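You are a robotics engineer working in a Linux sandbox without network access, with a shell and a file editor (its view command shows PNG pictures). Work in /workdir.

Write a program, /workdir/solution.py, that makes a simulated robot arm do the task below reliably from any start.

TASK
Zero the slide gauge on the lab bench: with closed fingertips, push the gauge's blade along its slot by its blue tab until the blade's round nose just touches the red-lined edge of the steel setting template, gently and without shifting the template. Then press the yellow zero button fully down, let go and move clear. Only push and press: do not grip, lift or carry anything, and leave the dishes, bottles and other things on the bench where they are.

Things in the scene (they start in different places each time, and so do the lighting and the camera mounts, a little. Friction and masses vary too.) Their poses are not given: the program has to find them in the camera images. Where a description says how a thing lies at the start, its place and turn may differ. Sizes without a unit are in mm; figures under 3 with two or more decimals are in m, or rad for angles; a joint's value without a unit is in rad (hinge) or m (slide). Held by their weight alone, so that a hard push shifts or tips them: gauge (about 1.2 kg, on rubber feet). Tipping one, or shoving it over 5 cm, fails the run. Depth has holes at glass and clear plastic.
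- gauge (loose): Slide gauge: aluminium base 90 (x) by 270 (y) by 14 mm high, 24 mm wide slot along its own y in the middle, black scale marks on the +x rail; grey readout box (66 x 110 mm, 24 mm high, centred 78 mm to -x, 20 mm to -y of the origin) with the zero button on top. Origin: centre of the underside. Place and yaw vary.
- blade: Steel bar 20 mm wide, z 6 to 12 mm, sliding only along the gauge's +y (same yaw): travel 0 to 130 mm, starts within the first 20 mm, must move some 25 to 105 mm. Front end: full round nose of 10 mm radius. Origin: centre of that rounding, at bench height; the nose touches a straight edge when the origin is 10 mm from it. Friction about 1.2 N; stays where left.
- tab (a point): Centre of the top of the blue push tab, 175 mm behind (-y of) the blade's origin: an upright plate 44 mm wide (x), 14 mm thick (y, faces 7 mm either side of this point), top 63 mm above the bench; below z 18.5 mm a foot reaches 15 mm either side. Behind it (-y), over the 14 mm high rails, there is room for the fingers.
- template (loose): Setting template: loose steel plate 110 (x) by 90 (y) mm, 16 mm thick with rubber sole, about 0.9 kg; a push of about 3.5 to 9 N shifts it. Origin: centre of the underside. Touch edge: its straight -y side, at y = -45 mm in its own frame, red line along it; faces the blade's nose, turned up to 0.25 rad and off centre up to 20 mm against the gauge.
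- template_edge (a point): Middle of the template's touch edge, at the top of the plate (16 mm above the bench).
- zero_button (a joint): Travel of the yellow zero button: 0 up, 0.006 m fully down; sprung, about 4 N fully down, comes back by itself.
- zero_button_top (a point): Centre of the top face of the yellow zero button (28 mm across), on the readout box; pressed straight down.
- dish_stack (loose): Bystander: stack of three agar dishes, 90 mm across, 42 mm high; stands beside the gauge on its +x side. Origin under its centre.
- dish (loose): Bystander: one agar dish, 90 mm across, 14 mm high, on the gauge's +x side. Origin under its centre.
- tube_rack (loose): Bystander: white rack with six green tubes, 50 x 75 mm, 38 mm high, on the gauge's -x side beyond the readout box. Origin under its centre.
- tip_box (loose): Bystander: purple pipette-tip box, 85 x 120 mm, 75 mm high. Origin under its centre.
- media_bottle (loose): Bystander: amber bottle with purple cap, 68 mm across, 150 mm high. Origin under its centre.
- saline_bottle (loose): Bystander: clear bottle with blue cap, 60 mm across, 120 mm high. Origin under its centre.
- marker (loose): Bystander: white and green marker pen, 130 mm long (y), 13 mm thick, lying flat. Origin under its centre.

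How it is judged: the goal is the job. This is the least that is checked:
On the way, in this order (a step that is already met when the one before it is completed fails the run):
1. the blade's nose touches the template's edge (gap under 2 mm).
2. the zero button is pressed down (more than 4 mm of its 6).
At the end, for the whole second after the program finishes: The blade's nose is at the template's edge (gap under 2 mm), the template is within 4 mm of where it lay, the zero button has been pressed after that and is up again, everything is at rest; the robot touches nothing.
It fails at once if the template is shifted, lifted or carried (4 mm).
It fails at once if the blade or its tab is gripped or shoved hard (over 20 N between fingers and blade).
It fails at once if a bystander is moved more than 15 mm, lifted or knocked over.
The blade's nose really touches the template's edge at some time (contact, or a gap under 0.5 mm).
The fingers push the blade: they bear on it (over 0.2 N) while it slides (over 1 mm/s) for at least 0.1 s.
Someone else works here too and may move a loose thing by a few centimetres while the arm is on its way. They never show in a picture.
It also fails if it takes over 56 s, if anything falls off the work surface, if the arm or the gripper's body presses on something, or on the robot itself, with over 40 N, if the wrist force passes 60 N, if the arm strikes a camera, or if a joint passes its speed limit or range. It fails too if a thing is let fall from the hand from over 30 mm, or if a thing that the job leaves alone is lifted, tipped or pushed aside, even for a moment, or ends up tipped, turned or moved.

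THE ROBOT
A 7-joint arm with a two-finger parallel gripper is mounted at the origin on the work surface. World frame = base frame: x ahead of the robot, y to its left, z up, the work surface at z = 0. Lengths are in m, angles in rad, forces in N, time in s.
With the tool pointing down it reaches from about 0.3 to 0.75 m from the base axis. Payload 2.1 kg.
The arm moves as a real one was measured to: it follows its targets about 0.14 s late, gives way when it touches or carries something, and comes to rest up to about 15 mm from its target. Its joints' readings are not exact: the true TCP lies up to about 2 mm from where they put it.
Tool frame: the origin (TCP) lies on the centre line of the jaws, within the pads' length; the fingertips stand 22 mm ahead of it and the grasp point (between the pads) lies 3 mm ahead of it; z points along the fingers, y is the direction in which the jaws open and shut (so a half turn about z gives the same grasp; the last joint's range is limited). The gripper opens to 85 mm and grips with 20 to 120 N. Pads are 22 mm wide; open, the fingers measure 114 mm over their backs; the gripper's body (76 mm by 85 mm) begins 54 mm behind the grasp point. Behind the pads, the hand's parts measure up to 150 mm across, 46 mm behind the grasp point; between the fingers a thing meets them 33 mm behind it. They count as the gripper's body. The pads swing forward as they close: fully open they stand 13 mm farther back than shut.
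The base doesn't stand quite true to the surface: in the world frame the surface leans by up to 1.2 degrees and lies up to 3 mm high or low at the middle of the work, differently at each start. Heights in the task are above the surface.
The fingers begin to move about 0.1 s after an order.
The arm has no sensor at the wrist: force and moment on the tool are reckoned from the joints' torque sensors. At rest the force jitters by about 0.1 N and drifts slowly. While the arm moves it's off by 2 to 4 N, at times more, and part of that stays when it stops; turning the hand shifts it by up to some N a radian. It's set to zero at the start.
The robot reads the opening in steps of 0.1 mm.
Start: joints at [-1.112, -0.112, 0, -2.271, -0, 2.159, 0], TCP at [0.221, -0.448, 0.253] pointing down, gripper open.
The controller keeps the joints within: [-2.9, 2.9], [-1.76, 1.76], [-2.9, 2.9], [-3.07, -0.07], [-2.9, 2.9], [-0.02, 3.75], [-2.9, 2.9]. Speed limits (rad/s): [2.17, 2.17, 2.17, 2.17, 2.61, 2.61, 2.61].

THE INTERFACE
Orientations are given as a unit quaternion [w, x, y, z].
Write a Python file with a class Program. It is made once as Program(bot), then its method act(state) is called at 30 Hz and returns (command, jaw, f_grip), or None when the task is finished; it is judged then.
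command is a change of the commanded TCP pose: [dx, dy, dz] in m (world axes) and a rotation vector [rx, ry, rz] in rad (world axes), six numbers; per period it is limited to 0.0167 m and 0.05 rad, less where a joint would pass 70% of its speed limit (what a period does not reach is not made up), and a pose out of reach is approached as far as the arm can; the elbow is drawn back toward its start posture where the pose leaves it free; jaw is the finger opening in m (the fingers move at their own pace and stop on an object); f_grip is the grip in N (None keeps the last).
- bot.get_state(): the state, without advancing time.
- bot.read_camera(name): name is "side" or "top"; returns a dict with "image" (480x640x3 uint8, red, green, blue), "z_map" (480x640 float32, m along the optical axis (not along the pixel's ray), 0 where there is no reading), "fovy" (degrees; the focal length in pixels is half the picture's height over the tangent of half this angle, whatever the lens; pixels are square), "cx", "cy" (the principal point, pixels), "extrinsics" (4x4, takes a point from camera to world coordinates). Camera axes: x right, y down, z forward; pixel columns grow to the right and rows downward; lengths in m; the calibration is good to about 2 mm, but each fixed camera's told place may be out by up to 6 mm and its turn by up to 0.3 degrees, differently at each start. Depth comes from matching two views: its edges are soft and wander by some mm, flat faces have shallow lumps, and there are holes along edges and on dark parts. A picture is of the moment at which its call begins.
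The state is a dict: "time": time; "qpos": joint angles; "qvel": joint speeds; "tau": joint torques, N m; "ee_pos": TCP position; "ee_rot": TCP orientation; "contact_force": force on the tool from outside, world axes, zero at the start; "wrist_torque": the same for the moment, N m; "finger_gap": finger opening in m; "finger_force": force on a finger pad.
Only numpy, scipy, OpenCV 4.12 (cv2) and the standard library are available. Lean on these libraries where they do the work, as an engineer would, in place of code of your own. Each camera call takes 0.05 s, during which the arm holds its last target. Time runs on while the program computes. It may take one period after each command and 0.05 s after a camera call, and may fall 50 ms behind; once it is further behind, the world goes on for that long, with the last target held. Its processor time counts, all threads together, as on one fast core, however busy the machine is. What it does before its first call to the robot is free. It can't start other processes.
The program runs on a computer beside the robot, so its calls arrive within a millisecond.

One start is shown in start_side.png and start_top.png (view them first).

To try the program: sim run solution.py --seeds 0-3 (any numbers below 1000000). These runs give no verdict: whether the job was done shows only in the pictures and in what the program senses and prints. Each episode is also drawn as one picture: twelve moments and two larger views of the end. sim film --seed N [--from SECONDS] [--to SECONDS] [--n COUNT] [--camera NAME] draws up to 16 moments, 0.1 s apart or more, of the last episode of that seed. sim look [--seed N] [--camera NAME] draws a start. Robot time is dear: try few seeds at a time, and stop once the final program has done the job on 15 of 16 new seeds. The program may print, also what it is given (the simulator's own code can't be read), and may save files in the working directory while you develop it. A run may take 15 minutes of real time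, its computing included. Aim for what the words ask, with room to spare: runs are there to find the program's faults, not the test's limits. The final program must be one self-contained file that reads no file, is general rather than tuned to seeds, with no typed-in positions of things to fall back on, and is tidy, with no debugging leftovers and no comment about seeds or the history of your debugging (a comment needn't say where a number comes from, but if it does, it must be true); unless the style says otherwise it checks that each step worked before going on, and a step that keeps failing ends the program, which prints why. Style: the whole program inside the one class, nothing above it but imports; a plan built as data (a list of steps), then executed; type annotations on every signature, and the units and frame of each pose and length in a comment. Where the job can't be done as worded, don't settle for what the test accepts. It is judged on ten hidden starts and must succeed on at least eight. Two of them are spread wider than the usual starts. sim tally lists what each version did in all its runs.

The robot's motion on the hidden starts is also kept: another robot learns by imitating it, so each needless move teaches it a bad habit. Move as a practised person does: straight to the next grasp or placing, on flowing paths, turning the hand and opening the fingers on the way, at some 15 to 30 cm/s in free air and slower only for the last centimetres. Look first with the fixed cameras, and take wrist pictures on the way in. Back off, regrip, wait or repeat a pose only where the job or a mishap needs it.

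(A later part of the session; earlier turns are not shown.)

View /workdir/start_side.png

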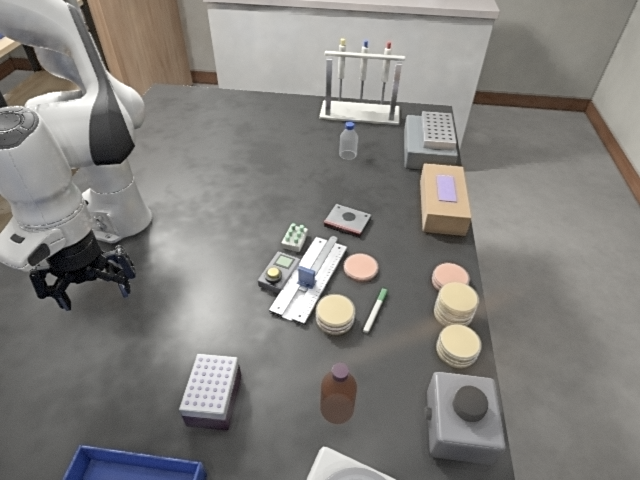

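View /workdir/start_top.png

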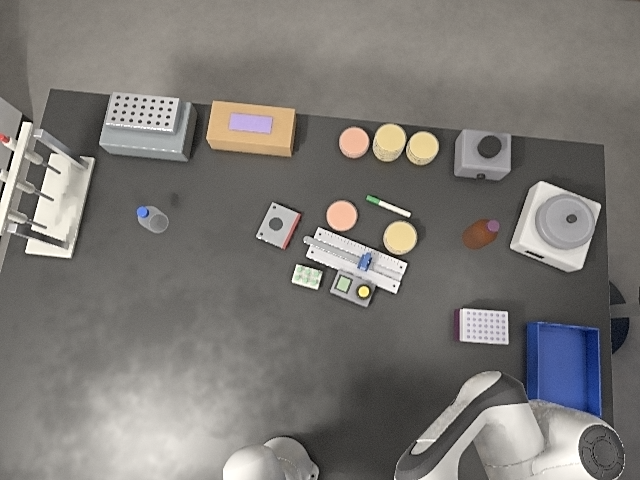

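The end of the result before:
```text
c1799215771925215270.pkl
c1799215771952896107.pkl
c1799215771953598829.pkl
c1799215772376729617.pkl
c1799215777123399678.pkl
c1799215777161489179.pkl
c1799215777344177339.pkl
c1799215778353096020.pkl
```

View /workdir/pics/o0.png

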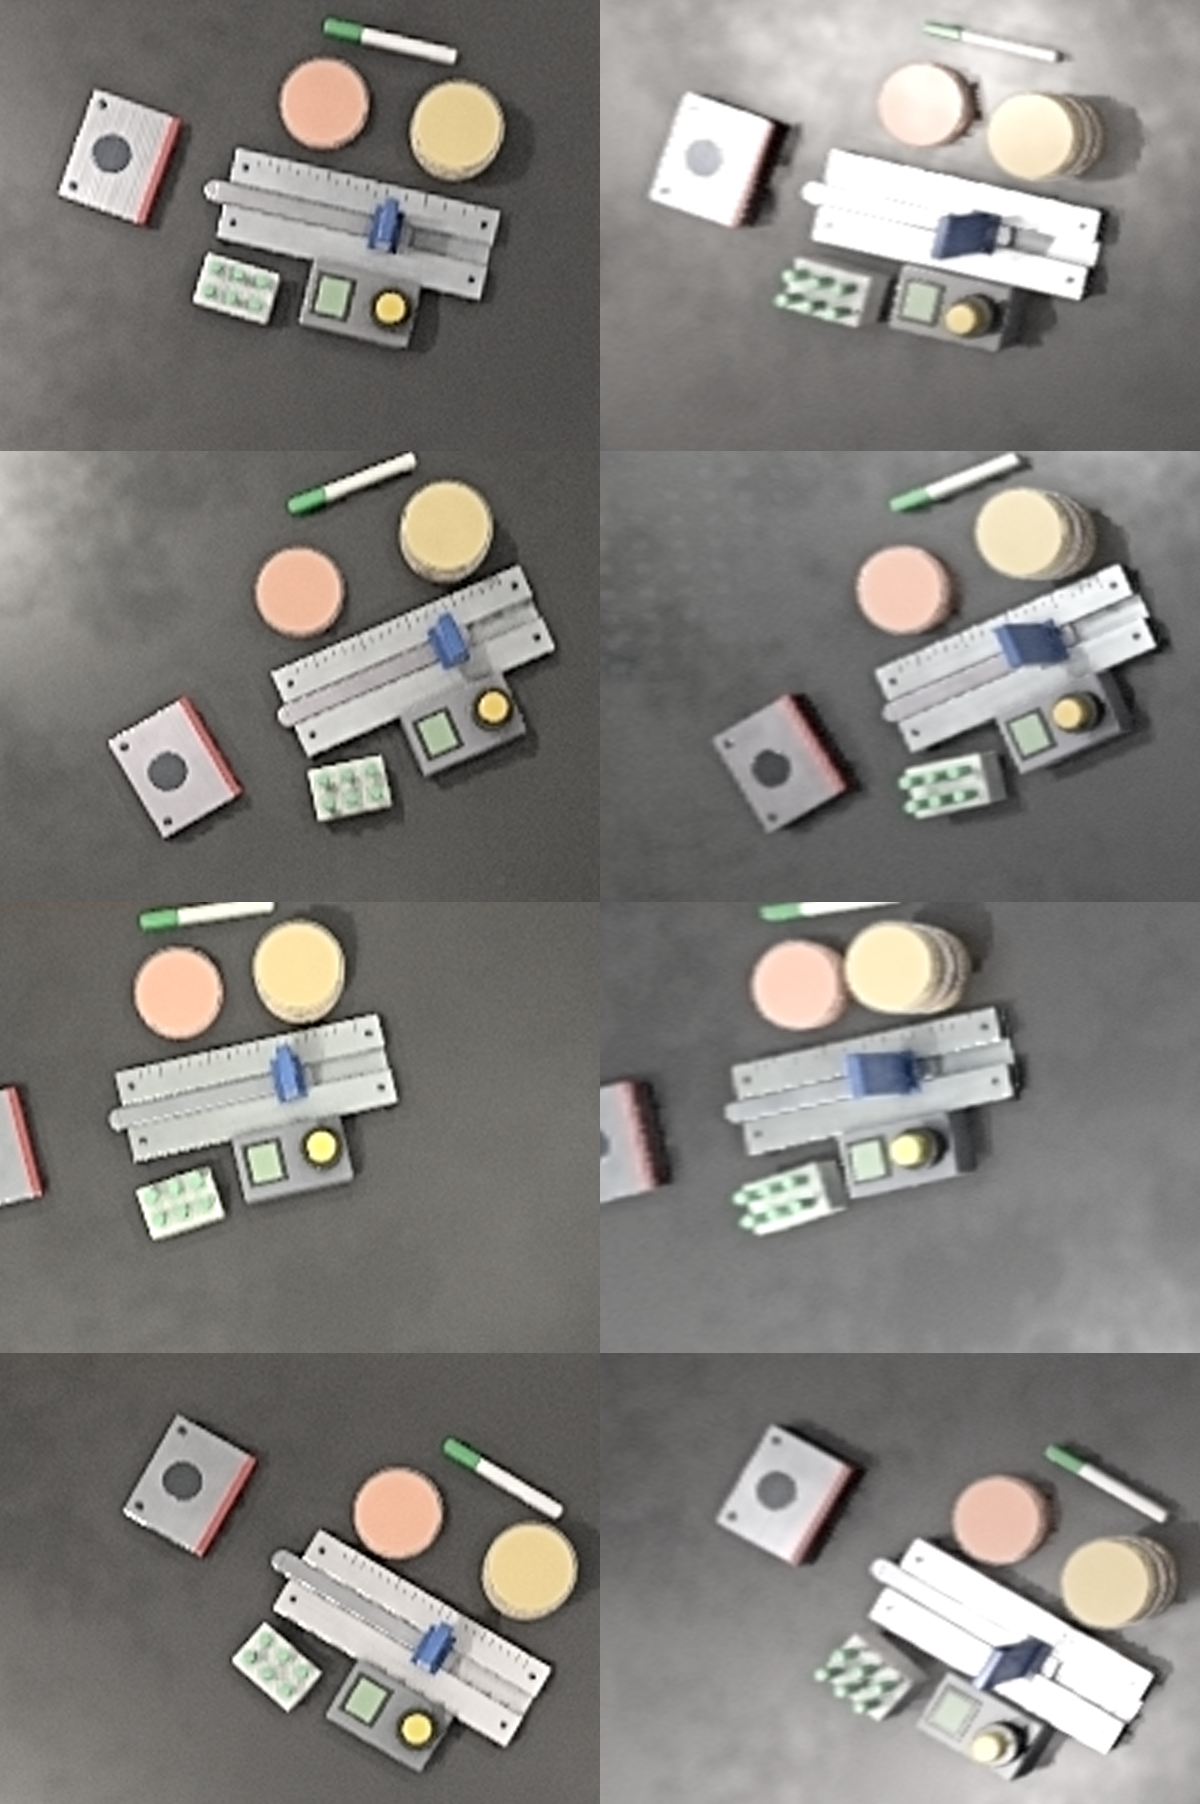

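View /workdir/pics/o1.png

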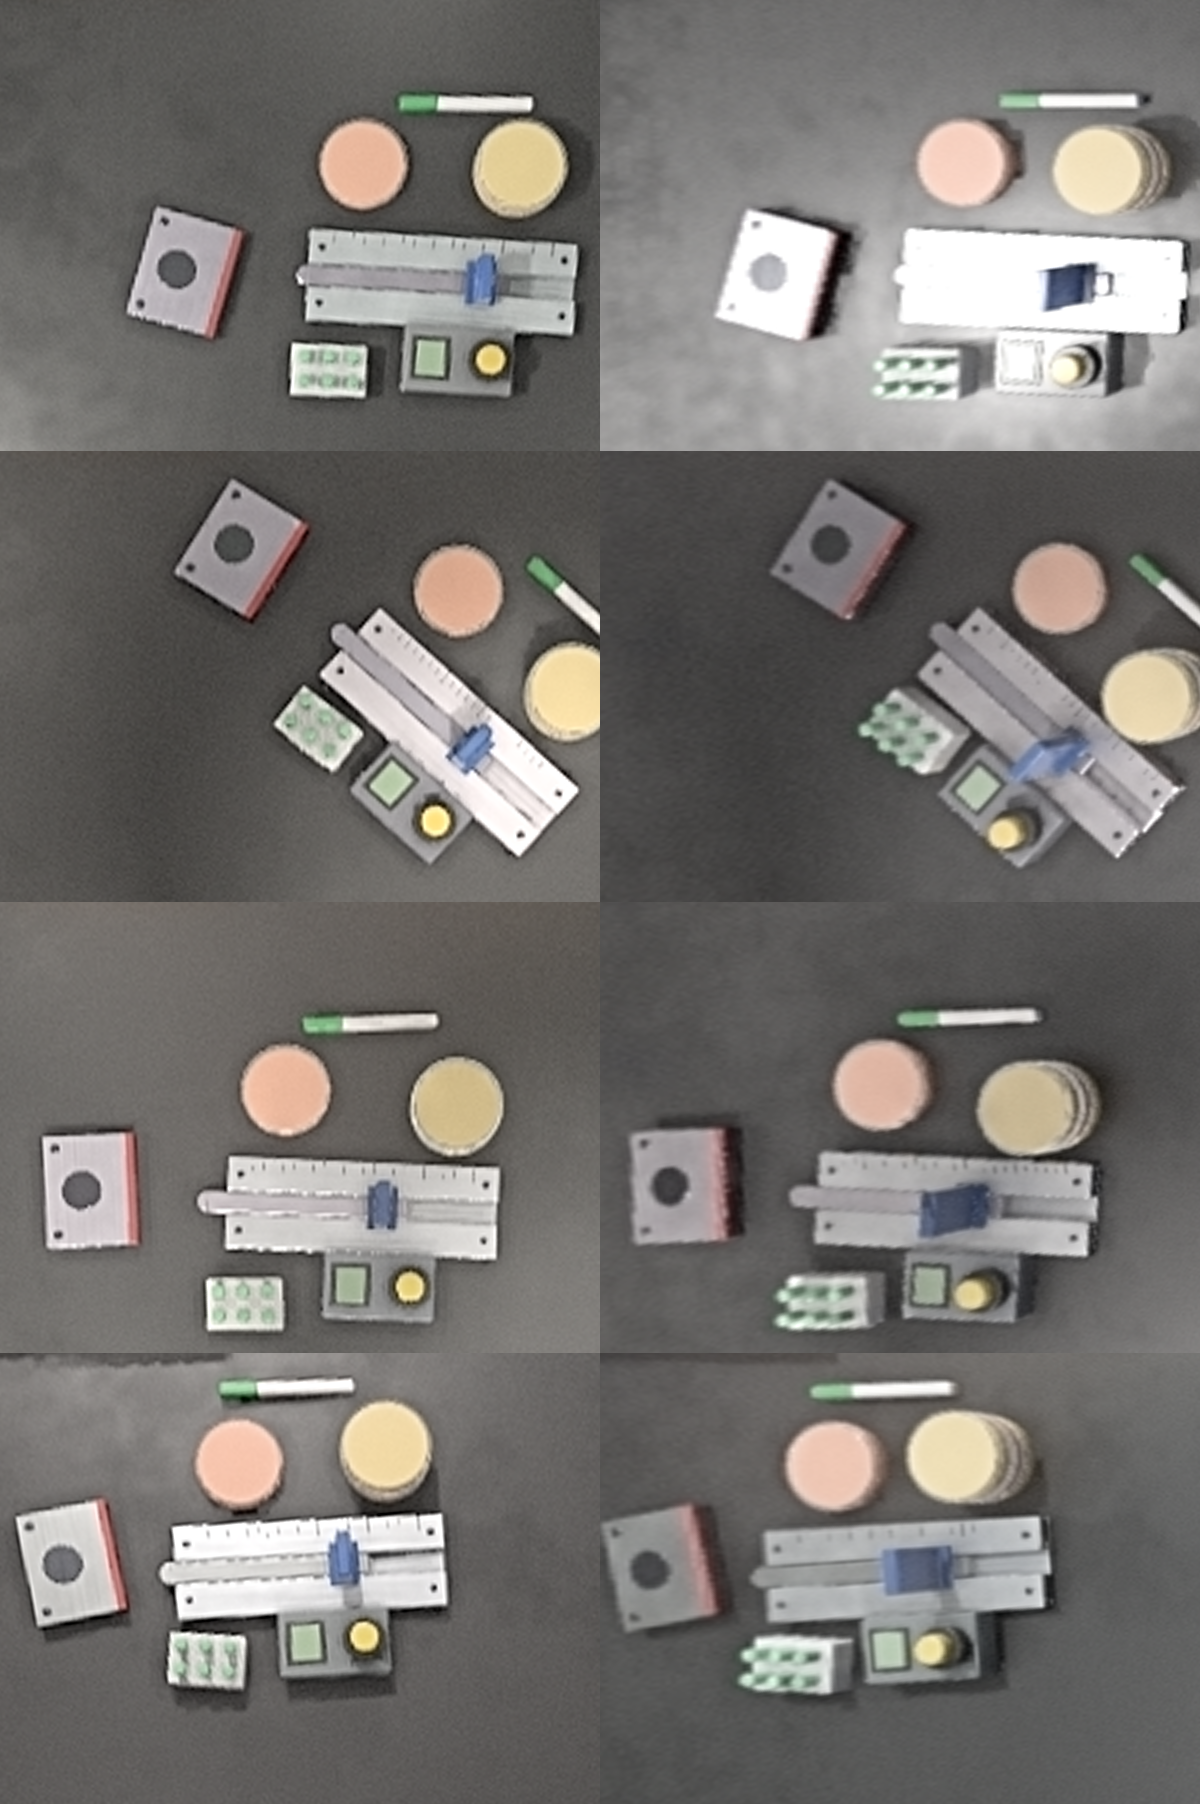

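```bash
cd /workdir; cat > v2.py <<'E'
import pickle,glob,cv2,numpy as np
fs=sorted(glob.glob('data/c*.pkl'))
def cloud(c):
    f=240/np.tan(np.radians(c['fovy']/2)); v,u=np.mgrid[:480,:640]; z=c['z_map']
    P=np.stack([(u-c['cx'])/f*z,(v-c['cy'])/f*z,z],-1); T=c['extrinsics']
    return P@T[:3,:3].T+T[:3,3]
rows=[]
for i,fn in enumerate(fs):
    d=pickle.load(open(fn,'rb'))
    for n in('top','side'):
        c=d[n];P=cloud(c); m=(c['z_map']>0)&(P[...,0]>0.2)&(P[...,0]<0.8)&(abs(P[...,1])<0.45)&(abs(P[...,2])<0.03)
        Q=P[m];A=np.c_[Q[:,0]-0.55,Q[:,1],np.ones(len(Q))];k=np.ones(len(Q),bool)
        for t in(0.01,0.006,0.004,0.004):
            p=np.linalg.lstsq(A[k],Q[k,2],rcond=None)[0];r=Q[:,2]-A@p;k=abs(r)<t
        print(i,n,np.round(p*1000,1),np.round(r[k].std()*1000,2),k.mean().round(2), 'frame diff',np.abs(c['image'].astype(int)-d[n+'2']['image']).mean().round(2), np.median(np.abs(c['z_map']-d[n+'2']['z_map'])))
        if n=='top' and i in(0,4,6):
            H=P[...,2]-(p[0]*(P[...,0]-.55)+p[1]*P[...,1]+p[2]);Hc=cv2.applyColorMap(np.clip((H+0.01)/0.08*255,0,255).astype('uint8'),cv2.COLORMAP_TURBO);Hc[c['z_map']==0]=0
            s=np.s_[205:320,240:440]
            rows.append(np.hstack([cv2.resize(x[s],None,fx=4.5,fy=4.5,interpolation=cv2.INTER_NEAREST) for x in(c['image'][...,::-1],Hc)]))
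cv2.imwrite('pics/d.png',np.vstack(rows))
E
python3 v2.py
```

View /workdir/pics/d.png

```text
0 top [ 7.5 13.9  0.9] 2.05 0.73 frame diff 2.33 0.002995491
0 side [ 8.7 16.1  1.4] 1.97 0.77 frame diff 1.62 0.0032465458
1 top [18.3  2.1  5.8] 2.05 0.75 frame diff 2.45 0.002831459
1 side [20.4  1.3 -6.4] 1.96 0.77 frame diff 1.62 0.003029585
2 top [-17.7   4.1   2.7] 2.05 0.74 frame diff 2.17 0.0029058754
2 side [-18.8  -0.9  -4.6] 1.95 0.8 frame diff 1.4 0.003176868
3 top [-0.1 12.3  5.7] 2.01 0.76 frame diff 2.25 0.00287354
3 side [-3.9 13.4  5.8] 1.95 0.78 frame diff 1.65 0.0032566786
4 top [-0.5 17.2  0.1] 2.02 0.74 frame diff 2.32 0.0029047132
4 side [ 0.7 19.7  1.6] 2.01 0.74 frame diff 1.53 0.00326097
5 top [-13.1  -5.    5.2] 2.04 0.74 frame diff 2.38 0.0029984713
5 side [-14.4  -1.3   3. ] 1.97 0.76 frame diff 1.63 0.0032639503
6 top [-13.5  -0.4   2.5] 2.04 0.75 frame diff 2.12 0.0028851032
6 side [-12.9   2.6  -3.9] 1.95 0.78 frame diff 1.54 0.0032137632
7 top [13.  15.7 -1.7] 2.03 0.75 frame diff 2.4 0.002913475
7 side [10.  16.8 -1.6] 1.94 0.79 frame diff 1.62 0.0032442212
```

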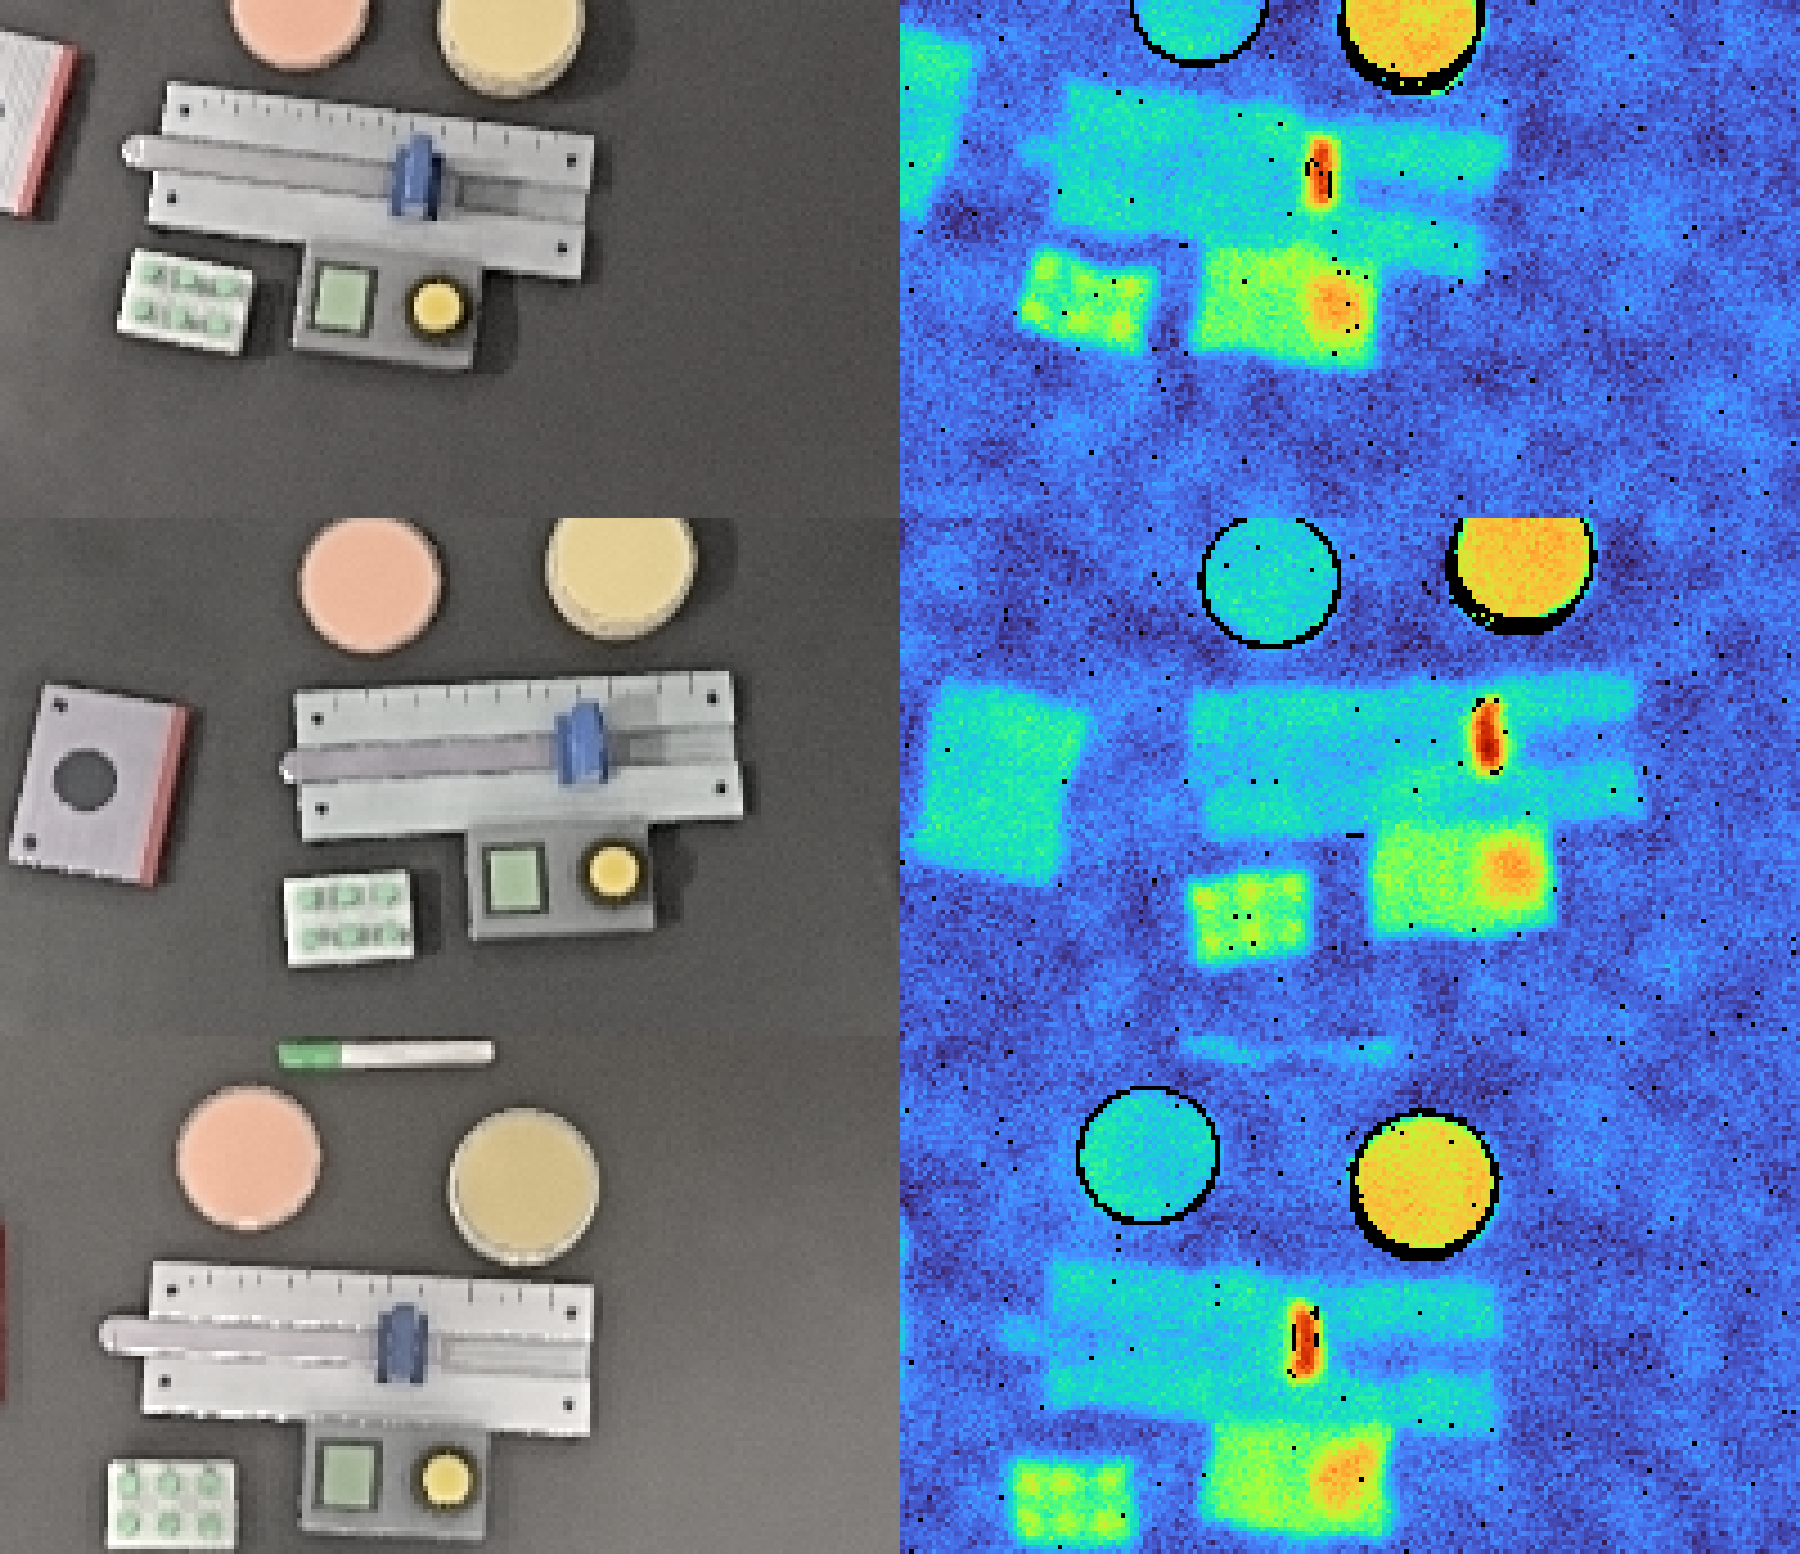

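```bash
cd /workdir; cat > m.py <<'E'
import pickle,glob,cv2,numpy as np
from scipy.spatial.transform import Rotation as R
from v2 import cloud
fs=sorted(glob.glob('data/c*.pkl'))
def level(c):
    P=cloud(c); m=(c['z_map']>0)&(P[...,0]>0.25)&(P[...,0]<0.8)&(abs(P[...,1])<0.4)&(abs(P[...,2])<0.03)
    Q=P[m];A=np.c_[Q[:,0]-0.55,Q[:,1],np.ones(len(Q))];k=np.ones(len(Q),bool)
    for t in(0.01,0.007,0.006,0.006,0.006):
        p=np.linalg.lstsq(A[k],Q[k,2],rcond=None)[0];r=Q[:,2]-A@p;k=abs(r)<t
    L=np.eye(4);L[:3,:3]=R.from_rotvec([p[1],-p[0],0]).as_matrix();L[:3,3]=[.55,0,p[2]]-L[:3,:3]@[.55,0,0]
    c=dict(c);c['extrinsics']=np.linalg.inv(L)@c['extrinsics'];return c
def samp(c,P,img):
    T=np.linalg.inv(c['extrinsics']); Q=P@T[:3,:3].T+T[:3,3];f=240/np.tan(np.radians(c['fovy']/2))
    return cv2.remap(img,(Q[...,0]/Q[...,2]*f+c['cx']).astype('f'),(Q[...,1]/Q[...,2]*f+c['cy']).astype('f'),cv2.INTER_CUBIC)
def place(p,M):
    c,s=np.cos(p[2]),np.sin(p[2]);O=M.copy();O[...,0]=p[0]+c*M[...,0]-s*M[...,1];O[...,1]=p[1]+s*M[...,0]+c*M[...,1];return O
def seg(a,b,z,n,k):
    return np.c_[np.linspace(a,b,k),np.full(k,z),np.tile(n,(k,1))]
def fit(c,E,p,ranges):
    g=c['image'].astype('f').mean(2);p=np.array(p)
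    for r in ranges:
        t=np.arange(-r,r+1e-9,0.0005);N=np.c_[E[:,3:],0*E[:,0]]
        pr=samp(c,place(p,E[:,None,:3]+t[None,:,None]*N[:,None]),g)
        d=-cv2.GaussianBlur(np.gradient(pr,axis=1),(0,0),2,sigmaY=0.01);o=t[d.argmax(1)]
        J=np.c_[E[:,3:],E[:,0]*E[:,4]-E[:,1]*E[:,3]];w=np.ones(len(E))
        for s in(r/2,r/3,r/4):
            x=np.linalg.lstsq(J*w[:,None],o*w,rcond=None)[0];e=o-J@x;w=1/np.sqrt(1+(e/s)**2)
        p=np.r_[place(p,np.r_[x[:2],0])[:2],p[2]+x[2]]
    return p,e
G=np.vstack([seg((.045,-.125),(.045,.125),.014,(1,0),40),seg((-.045,.045),(-.045,.125),.014,(-1,0),14),seg((-.045,-.128),(-.045,-.085),.014,(-1,0),8)]+[seg((s*.018,e*.135),(s*.04,e*.135),.014,(0,e),6) for s in(1,-1) for e in(1,-1)])
TP=np.vstack([seg((s*.055,-.028),(s*.055,.04),.016,(s,0),15) for s in(1,-1)]+[seg((-.05,.045),(.05,.045),.016,(0,1),20)])
def view(c,p,z,hx,hy,r=0.0005):
    X,Y=np.meshgrid(np.arange(-hx,hx+1e-9,r),np.arange(hy,-hy-1e-9,-r));return samp(c,place(p,np.stack([X,Y,0*X+z],-1)),c['image'].astype('f'))
A=[];B=[];C=[]
for fn in fs:
    d=pickle.load(open(fn,'rb'));c=level(d['top']);cs=level(d['side']);P=cloud(c);im=c['image'].astype('f');r,g,b=im.transpose(2,0,1)
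    roi=(P[...,0]>.3)&(P[...,0]<.8)&(abs(P[...,1])<.42)&(c['z_map']>0)
    def big(m):
        n,l,st,_=cv2.connectedComponentsWithStats((m&roi).astype('uint8'));return P[l==1+st[1:,4].argmax()]
    bt=big((b<.6*g)&(g>.75*r)&(r>120));tb=big((b>1.3*r)&(P[...,2]>.04)&(P[...,2]<.08)&(abs(P[...,1])<.3));rd=big((r>1.4*g)&(abs(g-b)<15)&(P[...,2]<.025)&(P[...,1]>-.1))
    v=(tb.mean(0)-bt.mean(0));yaw=np.arctan2(v[1],v[0])-0.18
    p=np.r_[place([*bt.mean(0)[:2],yaw],np.array([.08,.05,0]))[:2],yaw];p,e=fit(c,G,p,[.02,.012,.006,.004,.004])
    ps,es=fit(cs,G,p,[.012,.006,.004,.004])
    u=np.linalg.svd(rd[:,:2]-rd[:,:2].mean(0))[2][0];u*=np.sign(u[0]);ty=np.arctan2(u[1],u[0])
    q,e2=fit(c,TP,np.r_[place([*rd.mean(0)[:2],ty],np.array([0,.04,0]))[:2],ty],[.008,.005,.004,.004])
    loc=lambda X:place([0,0,-p[2]],X-[p[0],p[1],0])
    print(p.round(3),'side-top',((ps-p)*1000).round(1),'btn',(loc(np.median(bt,0))*1000).round(1),'tab',(loc(tb.mean(0))*1000).round(1),'tpl',(loc(np.r_[q[:2],0])*1000).round(1),round(q[2]-p[2],2),(e.std()*1000).round(2),(e2.std()*1000).round(2), 'bias',[(e[a:b].mean()*1000).round(2) for a,b in((0,40),(40,62),(62,68),(68,74))],[(e2[a:b].mean()*1000).round(2) for a,b in((0,15),(15,30))])
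    A.append(view(c,p,.014,.13,.17));B.append(view(c,q,.016,.13,.07));C.append([view(cs,ps,z,.13,.17) for z in (.014,)][0])
    # button triangulation
    def cen(c,p):
        V=view(c,np.r_[place(p,np.array([-.078,-.05,0]))[:2],p[2]],.044,.03,.03);y=np.clip(V[...,1]-V[...,2]-25,0,None);m=cv2.moments(y);return (m['m10']/m['m00']-60)/2,(60-m['m01']/m['m00'])/2
    print('   btn@44 rel(-78,-50)',np.round(cen(c,p),1),np.round(cen(cs,ps),1))
o=np.hstack([np.vstack([np.mean(B,0),np.mean(A,0)]),np.vstack([B[3],np.mean(C,0)])])
cv2.imwrite('pics/m.png',cv2.resize(o[...,::-1],None,fx=1.5,fy=1.5));np.savez('data/avg.npz',A=np.mean(A,0),B=np.mean(B,0))
E
python3 m.py | tail -16
```

View /workdir/pics/m.png

```text
[ 0.577 -0.059 -0.231] side-top [-0.5  1.6  1.4] btn [-79.3 -50.2  45.4] tab [  1.5 -29.2  51.1] tpl [  9.1 247.1   0. ] -0.11 0.49 0.48 bias [np.float64(0.49), np.float64(1.03), np.float64(0.42), np.float64(0.41)] [np.float64(0.61), np.float64(0.59)]
   btn@44 rel(-78,-50) [-0.4  0.2] [-0.7 -1.3]
[ 0.59  -0.113  0.411] side-top [ 3.5  2.7 -1.5] btn [-77.8 -49.4  45.2] tab [ -3.3 -38.   53.7] tpl [ -2.6 259.8   0. ] 0.12 0.64 0.41 bias [np.float64(0.43), np.float64(0.94), np.float64(-0.75), np.float64(-0.5)] [np.float64(0.54), np.float64(0.43)]
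   btn@44 rel(-78,-50) [0.6 0.5] [-0.2 -0.7]
[0.614 0.043 0.225] side-top [ 6.2 -9.7 -1.3] btn [-78.6 -49.9  44.5] tab [ -0.9 -32.7  50.5] tpl [ -3.1 277.7   0. ] 0.03 0.8 0.54 bias [np.float64(0.46), np.float64(1.22), np.float64(-0.59), np.float64(-0.41)] [np.float64(0.63), np.float64(0.74)]
   btn@44 rel(-78,-50) [-0.4  0.4] [ 0.1 -1.3]
[ 0.515 -0.113 -0.536] side-top [-5.6 -3.8  6.9] btn [-78.3 -49.   45.6] tab [ -2.5 -23.9  51.1] tpl [ 16.2 267.6   0. ] 0.03 0.68 0.64 bias [np.float64(0.52), np.float64(1.59), np.float64(0.05), np.float64(0.03)] [np.float64(0.79), np.float64(1.05)]
   btn@44 rel(-78,-50) [-0.4  0.1] [ 6.5 -0.2]
[ 0.519 -0.142 -0.053] side-top [0.7 0.8 8.5] btn [-78.3 -48.9  46.7] tab [  1.8 -38.9  53.4] tpl [ -4.9 257.    0. ] -0.22 0.66 0.48 bias [np.float64(0.42), np.float64(0.95), np.float64(-0.42), np.float64(-0.41)] [np.float64(0.33), np.float64(0.41)]
   btn@44 rel(-78,-50) [-0.3  0.6] [-3.3 -6.8]
[ 0.518 -0.149 -0.74 ] side-top [ 1.8 -1.8  7.6] btn [-78.2 -50.   43.9] tab [ -0.6 -28.7  51.3] tpl [ -4.7 276.2   0. ] 0.19 0.38 0.26 bias [np.float64(0.19), np.float64(0.39), np.float64(-0.27), np.float64(-0.23)] [np.float64(0.06), np.float64(0.08)]
   btn@44 rel(-78,-50) [ 0.2 -0.2] [ 0.8 -0.8]
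[ 0.494 -0.063 -0.042] side-top [ 4.1 12.  -1.6] btn [-78.3 -50.4  43.8] tab [ -2.5 -21.7  53.6] tpl [  5.1 271.5   0. ] 0.09 0.85 0.69 bias [np.float64(0.51), np.float64(1.75), np.float64(0.24), np.float64(0.35)] [np.float64(0.95), np.float64(1.15)]
   btn@44 rel(-78,-50) [-0.8  0.3] [-1.7 -1.4]
[ 0.588 -0.01   0.055] side-top [-3.7  6.7  1.9] btn [-79.  -50.4  46.1] tab [ -1.  -34.3  53.6] tpl [ 14.5 237.5   0. ] 0.15 0.87 0.66 bias [np.float64(0.74), np.float64(1.91), np.float64(0.05), np.float64(-0.14)] [np.float64(1.02), np.float64(0.88)]
   btn@44 rel(-78,-50) [-0.9 -0.2] [-0.4 -0.3]
[ WARN:0@5.030] global loadsave.cpp:1063 imwrite_ Unsupported depth image for selected encoder is fallbacked to CV_8U.
```

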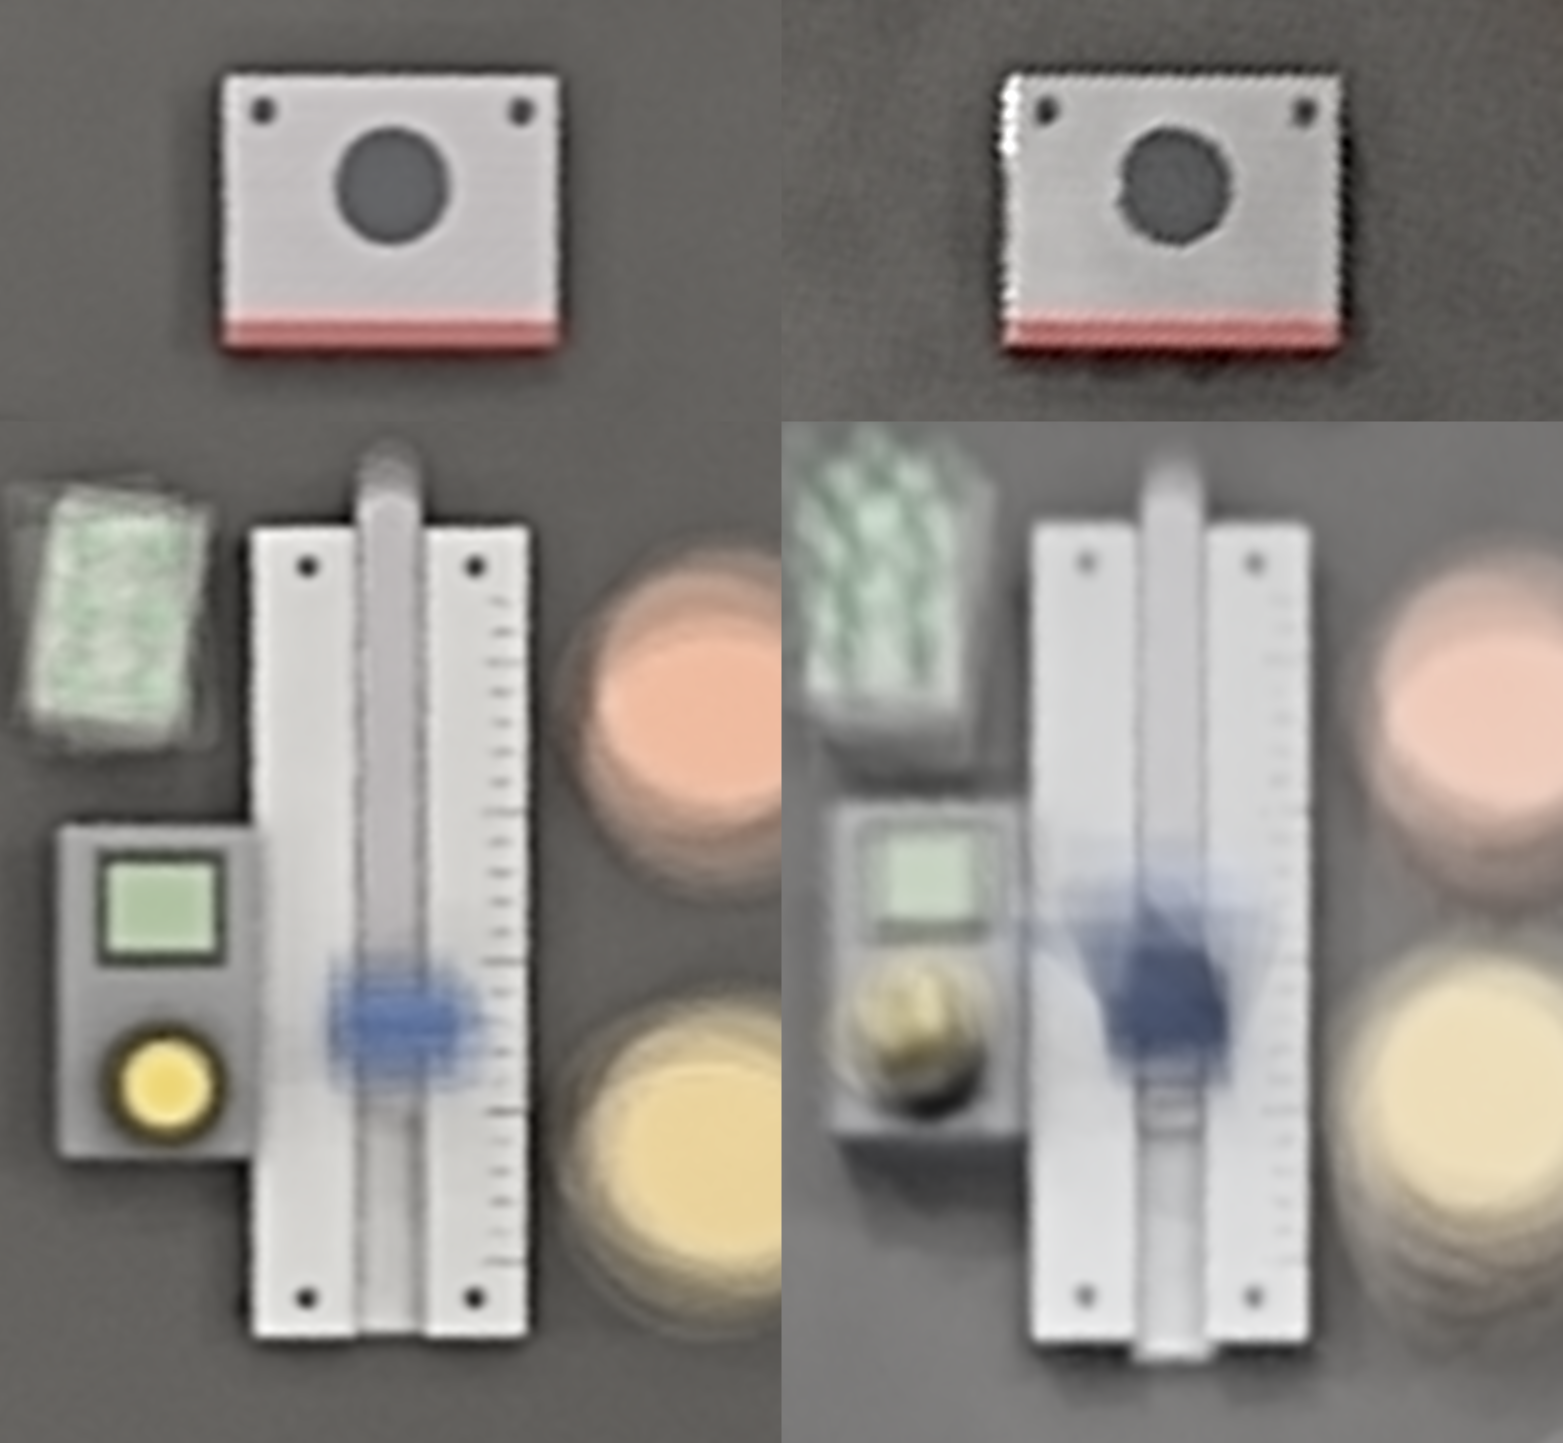

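```bash
cd /workdir; cat > solution.py <<'E'
from typing import Any, Generator, Optional

import cv2
import numpy as np
from scipy.interpolate import BPoly
from scipy.spatial.transform import Rotation, Slerp


class Program:
    Command = tuple[np.ndarray, float, Optional[float]]
    Motion = Generator[None, None, Optional[str]]
    View = dict[str, Any]

    WORK_CENTRE = np.array([0.55, 0.0, 0.0])
    BUTTON_TOP = np.array([-0.078, -0.050, 0.045])
    BLADE_HOME = 0.130
    NOSE_RADIUS = 0.010
    TAB_FACE = 0.182
    EDGE_Y = -0.045

    def __init__(self, bot: Any) -> None:
        self.bot = bot
        self.cameras = {}
        self.gauge_edges = np.vstack([
            self._line((0.045, -0.125), (0.045, 0.125), 0.014, (1, 0), 30),
            self._line((-0.045, 0.050), (-0.045, 0.128), 0.014, (-1, 0), 10),
            self._line((-0.045, -0.128), (-0.045, -0.088), 0.014, (-1, 0), 6),
            *[self._line((sx * 0.019, sy * 0.135), (sx * 0.040, sy * 0.135), 0.014, (0, sy), 7)
              for sx in (1, -1) for sy in (1, -1)]])
        self.template_edges = np.vstack([
            self._line((0.055, -0.028), (0.055, 0.038), 0.016, (1, 0), 10),
            self._line((-0.055, -0.028), (-0.055, 0.038), 0.016, (-1, 0), 10),
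            self._line((-0.048, 0.045), (0.048, 0.045), 0.016, (0, 1), 18),
            self._line((-0.048, -0.036), (0.048, -0.036), 0.016, (0, -1), 18),
            self._arc((0.0, 0.008), 0.019, 0.016, np.arange(24) * np.pi / 12, -1)])
        self.nose_edges = self._arc((0.0, 0.0), self.NOSE_RADIUS, 0.012, np.linspace(-0.8, 0.8, 13), 1)

    @staticmethod
    def _line(start, end, height, normal, count):
        return np.c_[np.linspace(start, end, count), np.full(count, height), np.tile(normal, (count, 1))]

    @staticmethod
    def _arc(centre, radius, height, angles, sense):
        outward = np.c_[np.sin(angles), np.cos(angles)]
        return np.c_[centre + radius * outward, np.full(len(angles), height), sense * outward]

    @staticmethod
    def _place(pose, points):
        cos, sin = np.cos(pose[2]), np.sin(pose[2])
        return np.asarray(points) @ np.array([[cos, sin, 0], [-sin, cos, 0], [0, 0, 1]]) + [pose[0], pose[1], 0]

    def _calibrate(self, frame):
        focal = 240 / np.tan(np.radians(frame["fovy"]) / 2)
        rows, cols = np.indices(frame["z_map"].shape)
        rays = np.dstack([(cols - frame["cx"]) / focal, (rows - frame["cy"]) / focal, np.ones(rows.shape)])
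        turn, origin = frame["extrinsics"][:3, :3], frame["extrinsics"][:3, 3]
        cloud = (rays * frame["z_map"][..., None])[::3, ::3].reshape(-1, 3) @ turn.T + origin - self.WORK_CENTRE
        cloud = cloud[np.all(np.abs(cloud) < [0.28, 0.40, 0.03], axis=1)]
        design = np.c_[cloud[:, :2], np.ones(len(cloud))]
        flat = np.ones(len(cloud), bool)
        for band in (0.010, 0.007, 0.006, 0.006, 0.006):
            plane = np.linalg.lstsq(design[flat], cloud[flat, 2], rcond=None)[0]
            flat = np.abs(cloud[:, 2] - design @ plane) < band
        level = Rotation.from_rotvec([-plane[1], plane[0], 0]).as_matrix()
        turn, origin = level @ turn, level @ (origin - self.WORK_CENTRE - [0, 0, plane[2]]) + self.WORK_CENTRE
        lens = np.array([[focal, 0, frame["cx"]], [0, focal, frame["cy"]], [0, 0, 1]])
        return {"plane": plane, "origin": origin, "rays": (rays @ turn.T).astype(np.float32), "projection": lens @ turn.T}

    def _snap(self, name):
        frame = self.bot.read_camera(name)
        if name not in self.cameras:
            self.cameras[name] = self._calibrate(frame)
        camera, depth = self.cameras[name], frame["z_map"]
        height = camera["rays"][..., 2] * depth + np.float32(camera["origin"][2])
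        tall = cv2.morphologyEx((height > 0.08).astype(np.uint8), cv2.MORPH_OPEN, np.ones((3, 3), np.uint8))
        clear = 1 - cv2.dilate(tall, np.ones((7, 7), np.uint8))
        return {**camera, "image": frame["image"], "depth": depth, "height": height,
                "green": frame["image"][..., 1].astype(np.float32), "clear": clear}

    @staticmethod
    def _sample(view, layer, points):
        pixels = ((points - view["origin"]) @ view["projection"].T).astype(np.float32)
        return cv2.remap(view[layer], pixels[..., :2] / pixels[..., 2:], None, cv2.INTER_CUBIC)

    def _edge_offsets(self, view, edges, pose, reach):
        steps = np.arange(-reach - 0.002, reach + 0.00225, 0.0005)
        normals = np.c_[edges[:, 3:], np.zeros(len(edges))]
        points = self._place(pose, edges[:, None, :3] + steps[:, None] * normals[:, None])
        fall = -cv2.GaussianBlur(np.gradient(self._sample(view, "green", points), 0.5, axis=1), (9, 1), 2)
        rows, peak = np.arange(len(edges)), 4 + fall[:, 4:-4].argmax(axis=1)
        before, top, after = (fall[rows, peak + shift] for shift in (-1, 0, 1))
        offsets = steps[peak] + 0.00025 * np.clip((after - before) / (2 * top - before - after + 1e-6), -1, 1)
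        visible = self._sample(view, "clear", points).all(axis=1)
        return offsets, visible & (top > 2.5), visible

    def _refine(self, view, edges, pose):
        slopes = np.c_[edges[:, 3:], edges[:, 0] * edges[:, 4] - edges[:, 1] * edges[:, 3]]
        for reach in (0.005, 0.003, 0.003):
            offsets, sharp, visible = self._edge_offsets(view, edges, pose, reach)
            weights = sharp.astype(float)
            for _ in range(4):
                change = np.linalg.lstsq(slopes * weights[:, None], offsets * weights, rcond=None)[0]
                misses = offsets - slopes @ change
                weights = sharp / np.hypot(1, misses / (reach / 3))
            pose = np.r_[self._place(pose, [*change[:2], 0])[:2], pose[2] + change[2]]
        agree = sharp & (np.abs(misses) < 0.002)
        return pose, agree.sum() / max(visible.sum(), 1), visible.mean(), np.sum(slopes[agree, :2] ** 2, axis=0).min()

    def _search(self, view, edges, guess, reach, turn):
        cell = 0.003
        span, margin = int(reach / cell), int(np.hypot(edges[:, 0], edges[:, 1]).max() / cell) + 2
        ticks = np.arange(-span - margin, span + margin + 1) * cell
        grid = np.dstack([*np.meshgrid(ticks + guess[0], ticks + guess[1], indexing="ij"), np.full((len(ticks),) * 2, edges[0, 2])])
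        clear = self._sample(view, "clear", grid)
        slope = np.dstack(np.gradient(cv2.GaussianBlur(self._sample(view, "green", grid), (0, 0), 0.7)))
        slope *= (clear / (np.linalg.norm(slope, axis=2) + 6))[..., None]
        along_x, along_y = cv2.split(slope.astype(np.float32))
        best, size = (-np.inf, guess), 2 * span + 1
        for yaw in guess[2] + np.arange(-turn, turn + 0.01, 0.04):
            cells = np.rint(self._place([0, 0, yaw], edges[:, :3])[:, :2] / cell).astype(int) + margin
            normals = self._place([0, 0, yaw], np.c_[edges[:, 3:], np.zeros(len(edges))])
            score = np.zeros((size, size), np.float32)
            for (i, j), (nx, ny, _) in zip(cells.tolist(), normals.tolist()):
                score -= nx * along_x[i:i + size, j:j + size] + ny * along_y[i:i + size, j:j + size]
            _, top, _, (j, i) = cv2.minMaxLoc(score)
            if top > best[0]:
                best = (top, np.array([guess[0] + (i - span) * cell, guess[1] + (j - span) * cell, yaw]))
        return best[1]

    def _blobs(self, view, mask, smallest, largest):
        count, labels, stats, _ = cv2.connectedComponentsWithStats(mask.astype(np.uint8))
        centres = []
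        for label in np.flatnonzero((stats[:, 4] >= smallest) & (stats[:, 4] <= largest)):
            pixels = np.nonzero(labels == label)
            centres.append(view["origin"] + np.mean(view["rays"][pixels] * view["depth"][pixels][:, None], axis=0))
        return centres

    def _gauge_guesses(self, view):
        red, green, blue = cv2.split(view["image"].astype(np.float32))
        raised = (view["height"] > 0.032) & (view["height"] < 0.075)
        buttons = self._blobs(view, raised & (blue < 0.8 * green) & (green > 0.75 * red) & (red > 80), 25, 250)
        tabs = self._blobs(view, raised & (blue > 1.2 * red) & (blue > red + 12), 25, 400)
        guesses = []
        for button in buttons:
            for tab in tabs:
                dx, dy = (tab - button)[:2]
                if 0.06 < np.hypot(dx, dy) < 0.11:
                    yaw = np.arctan2(dy, dx) - 0.19
                    guesses.append(np.r_[self._place([*button[:2], yaw], -self.BUTTON_TOP)[:2], yaw])
        return guesses

    def _nose(self, view, gauge, low, high):
        """blade origin y in gauge frame"""
        trials = np.arange(low, high, 0.001)
        normals = np.c_[self.nose_edges[:, 3:], np.zeros(len(self.nose_edges))]
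        outline = self.nose_edges[:, :3] + trials[:, None, None] * [0, 1, 0]
        inside, outside = (self._sample(view, "green", self._place(gauge, outline + d * normals)) for d in (-0.002, 0.002))
        blade = trials[np.argmax((inside - outside).mean(axis=1))]
        for _ in range(2):
            pose = np.r_[self._place(gauge, [0, blade, 0])[:2], gauge[2]]
            offsets, sharp, _ = self._edge_offsets(view, self.nose_edges, pose, 0.003)
            if sharp.mean() < 0.8:
                return None
            blade += np.mean(offsets[sharp] / self.nose_edges[sharp, 4])
        return blade

    def _touch_point(self, gauge, template):
        normal = self._place([0, 0, template[2]], [0, 1, 0])
        edge = self._place(template, [0, self.EDGE_Y, 0]) - [gauge[0], gauge[1], 0]
        return (edge @ normal - self.NOSE_RADIUS) / np.cos(template[2] - gauge[2])
E
cat > t1.py <<'E'
import pickle,glob,time,numpy as np,solution
class B:
    def __init__(s,d):s.d=d;s.k=''
    def read_camera(s,n):return s.d[n+s.k]
for fn in sorted(glob.glob('data/c*.pkl')):
    b=B(pickle.load(open(fn,'rb')));p=solution.Program(b)
    for b.k in('','2'):
        t=time.time();v=p._snap('top');s=p._snap('side');t1=time.time();gs=p._gauge_guesses(v);t2=time.time()
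        g=p._refine(v,p.gauge_edges,p._search(v,p.gauge_edges,gs[0],.03,.24));t3=time.time()
        gu=np.r_[p._place(g[0],[0,.26,0])[:2],g[0][2]]
        q=p._refine(v,p.template_edges,p._search(v,p.template_edges,gu,.08,.4));t4=time.time()
        g2=p._refine(s,p.gauge_edges,p._search(s,p.gauge_edges,g[0],.03,.04));q2=p._refine(s,p.template_edges,p._search(s,p.template_edges,q[0],.03,.04))
        n=p._nose(v,g[0],.127,.156);n2=p._nose(s,g2[0],.127,.156)
        print(len(gs),np.round(g[0],4),np.round(g[1:],2),np.round(q[1:],2),'side',np.round(g2[1:],2),np.round(q2[1:],2),'blade %.1f %.1f touch %.1f %.1f'%(n*1e3,(n2 or 0)*1e3,p._touch_point(g[0],q[0])*1e3,p._touch_point(g2[0],q2[0])*1e3),np.round(np.diff([t,t1,t2,t3,t4])*1e3))
    # tall things in the gauge frame
    P=(v['origin']+v['rays']*v['depth'][...,None])[(v['depth']>0)&(v['height']>.068)&(v['height']<.17)]
    L=p._place([0,0,-g[0][2]],P-[g[0][0],g[0][1],0]);L=L[np.hypot(L[:,0],L[:,1]+.04)>.05];d=np.hypot(L[:,0],L[:,1]+.08);print('   nearest tall',L[np.argsort(d)[5]].round(3))
E
OMP_NUM_THREADS=1 python3 t1.py
```

```text
1 [ 0.5766 -0.059  -0.231 ] [ 1.  1. 28.] [ 1.  1. 32.] side [ 0.84  1.   26.  ] [ 0.74  1.   27.25] blade 147.8 147.0 touch 192.2 190.8 [241.  20.  14.  23.]
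1 [ 0.5765 -0.059  -0.2311] [ 1.  1. 28.] [ 1.  1. 32.] side [ 0.82  1.   25.  ] [ 0.76  1.   30.  ] blade 147.8 147.0 touch 192.2 190.8 [ 4.  9. 13. 22.]
   nearest tall [-0.01  -0.357  0.07 ]
1 [ 0.5896 -0.1134  0.4103] [ 1.    0.96 28.  ] [ 1.  1. 32.] side [ 1.  1. 28.] [ 0.87  0.96 31.25] blade 136.1 137.2 touch 204.5 205.6 [78. 13. 15. 23.]
1 [ 0.5896 -0.1134  0.4104] [ 1.    0.96 28.  ] [ 1.  1. 32.] side [ 1.  1. 28.] [ 0.84  1.   31.25] blade 136.1 137.3 touch 204.4 205.5 [ 4. 12. 13. 22.]
   nearest tall [ 0.201 -0.21   0.071]
1 [0.6144 0.0431 0.2247] [ 0.99  0.96 28.  ] [ 0.98  1.   30.07] side [ 0.97  1.   28.  ] [ 0.71  1.   27.75] blade 140.6 143.2 touch 222.5 224.1 [112.   9.  14.  22.]
1 [0.6144 0.0431 0.2247] [ 1.    0.96 28.  ] [ 0.98  1.   30.07] side [ 0.97  1.   28.  ] [ 0.76  1.   26.75] blade 140.6 143.1 touch 222.6 223.9 [ 4. 10. 11. 23.]
   nearest tall [0.234 0.009 0.068]
1 [ 0.5149 -0.1131 -0.5377] [ 0.92  1.   28.  ] [ 0.95  1.   28.  ] side [ 0.76  1.   26.  ] [ 0.99  1.   32.  ] blade 151.4 150.9 touch 211.8 211.8 [54. 10. 14. 27.]
1 [ 0.5149 -0.113  -0.5377] [ 0.9   0.99 28.  ] [ 0.95  1.   28.  ] side [ 0.76  1.   26.  ] [ 1.  1. 32.] blade 151.4 150.8 touch 211.9 211.7 [ 5. 11. 14. 22.]
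   nearest tall [ 0.228 -0.212  0.14 ]
1 [ 0.519  -0.1424 -0.0531] [ 1.  1. 28.] [ 1.  1. 32.] side [0.43 1.   2.  ] [ 0.78  1.   30.  ] blade 135.9 137.5 touch 199.2 200.3 [58.  9. 15. 26.]
1 [ 0.519  -0.1424 -0.0524] [ 1.  1. 28.] [ 1.  1. 32.] side [0.43 1.   2.  ] [ 0.78  1.   30.  ] blade 135.9 137.5 touch 199.3 200.3 [ 4.  8. 14. 25.]
   nearest tall [-0.073 -0.242  0.071]
1 [ 0.5181 -0.1493 -0.74  ] [ 1.  1. 28.] [ 1.  1. 32.] side [ 1.  1. 28.] [ 0.95  1.   32.  ] blade 146.0 147.5 touch 221.0 222.9 [54.  9. 14. 22.]
1 [ 0.5181 -0.1493 -0.7401] [ 1.  1. 28.] [ 1.  1. 32.] side [ 1.  1. 28.] [ 0.96  1.   32.  ] blade 145.9 147.5 touch 221.0 222.9 [ 4. 10. 15. 26.]
   nearest tall [ 0.11 -0.22  0.07]
1 [ 0.4944 -0.063  -0.0436] [ 0.92  0.96 28.  ] [ 0.94  1.   27.  ] side [ 0.79  0.96 24.  ] [ 0.86  1.   31.75] blade 155.0 156.5 touch 215.8 217.7 [72.  9. 14. 24.]
1 [ 0.4944 -0.063  -0.0435] [ 0.92  0.96 28.  ] [ 0.92  1.   26.  ] side [ 0.83  0.96 25.  ] [ 0.85  1.   31.75] blade 155.0 156.3 touch 215.7 217.7 [ 3.  8. 14. 27.]
   nearest tall [-0.08  -0.36   0.072]
1 [ 0.5883 -0.0104  0.0551] [ 0.86  1.   28.  ] [ 1.  1. 32.] side [ 0.97  1.   26.  ] [ 0.78  1.   30.25] blade 140.7 143.2 touch 179.6 180.7 [55. 10. 14. 25.]
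1 [ 0.5883 -0.0105  0.0551] [ 0.88  1.   28.  ] [ 1.  1. 32.] side [ 0.96  1.   26.  ] [ 0.78  1.   30.25] blade 140.8 143.2 touch 179.6 180.5 [ 4. 10. 13. 27.]
   nearest tall [ 0.266 -0.196  0.073]
```

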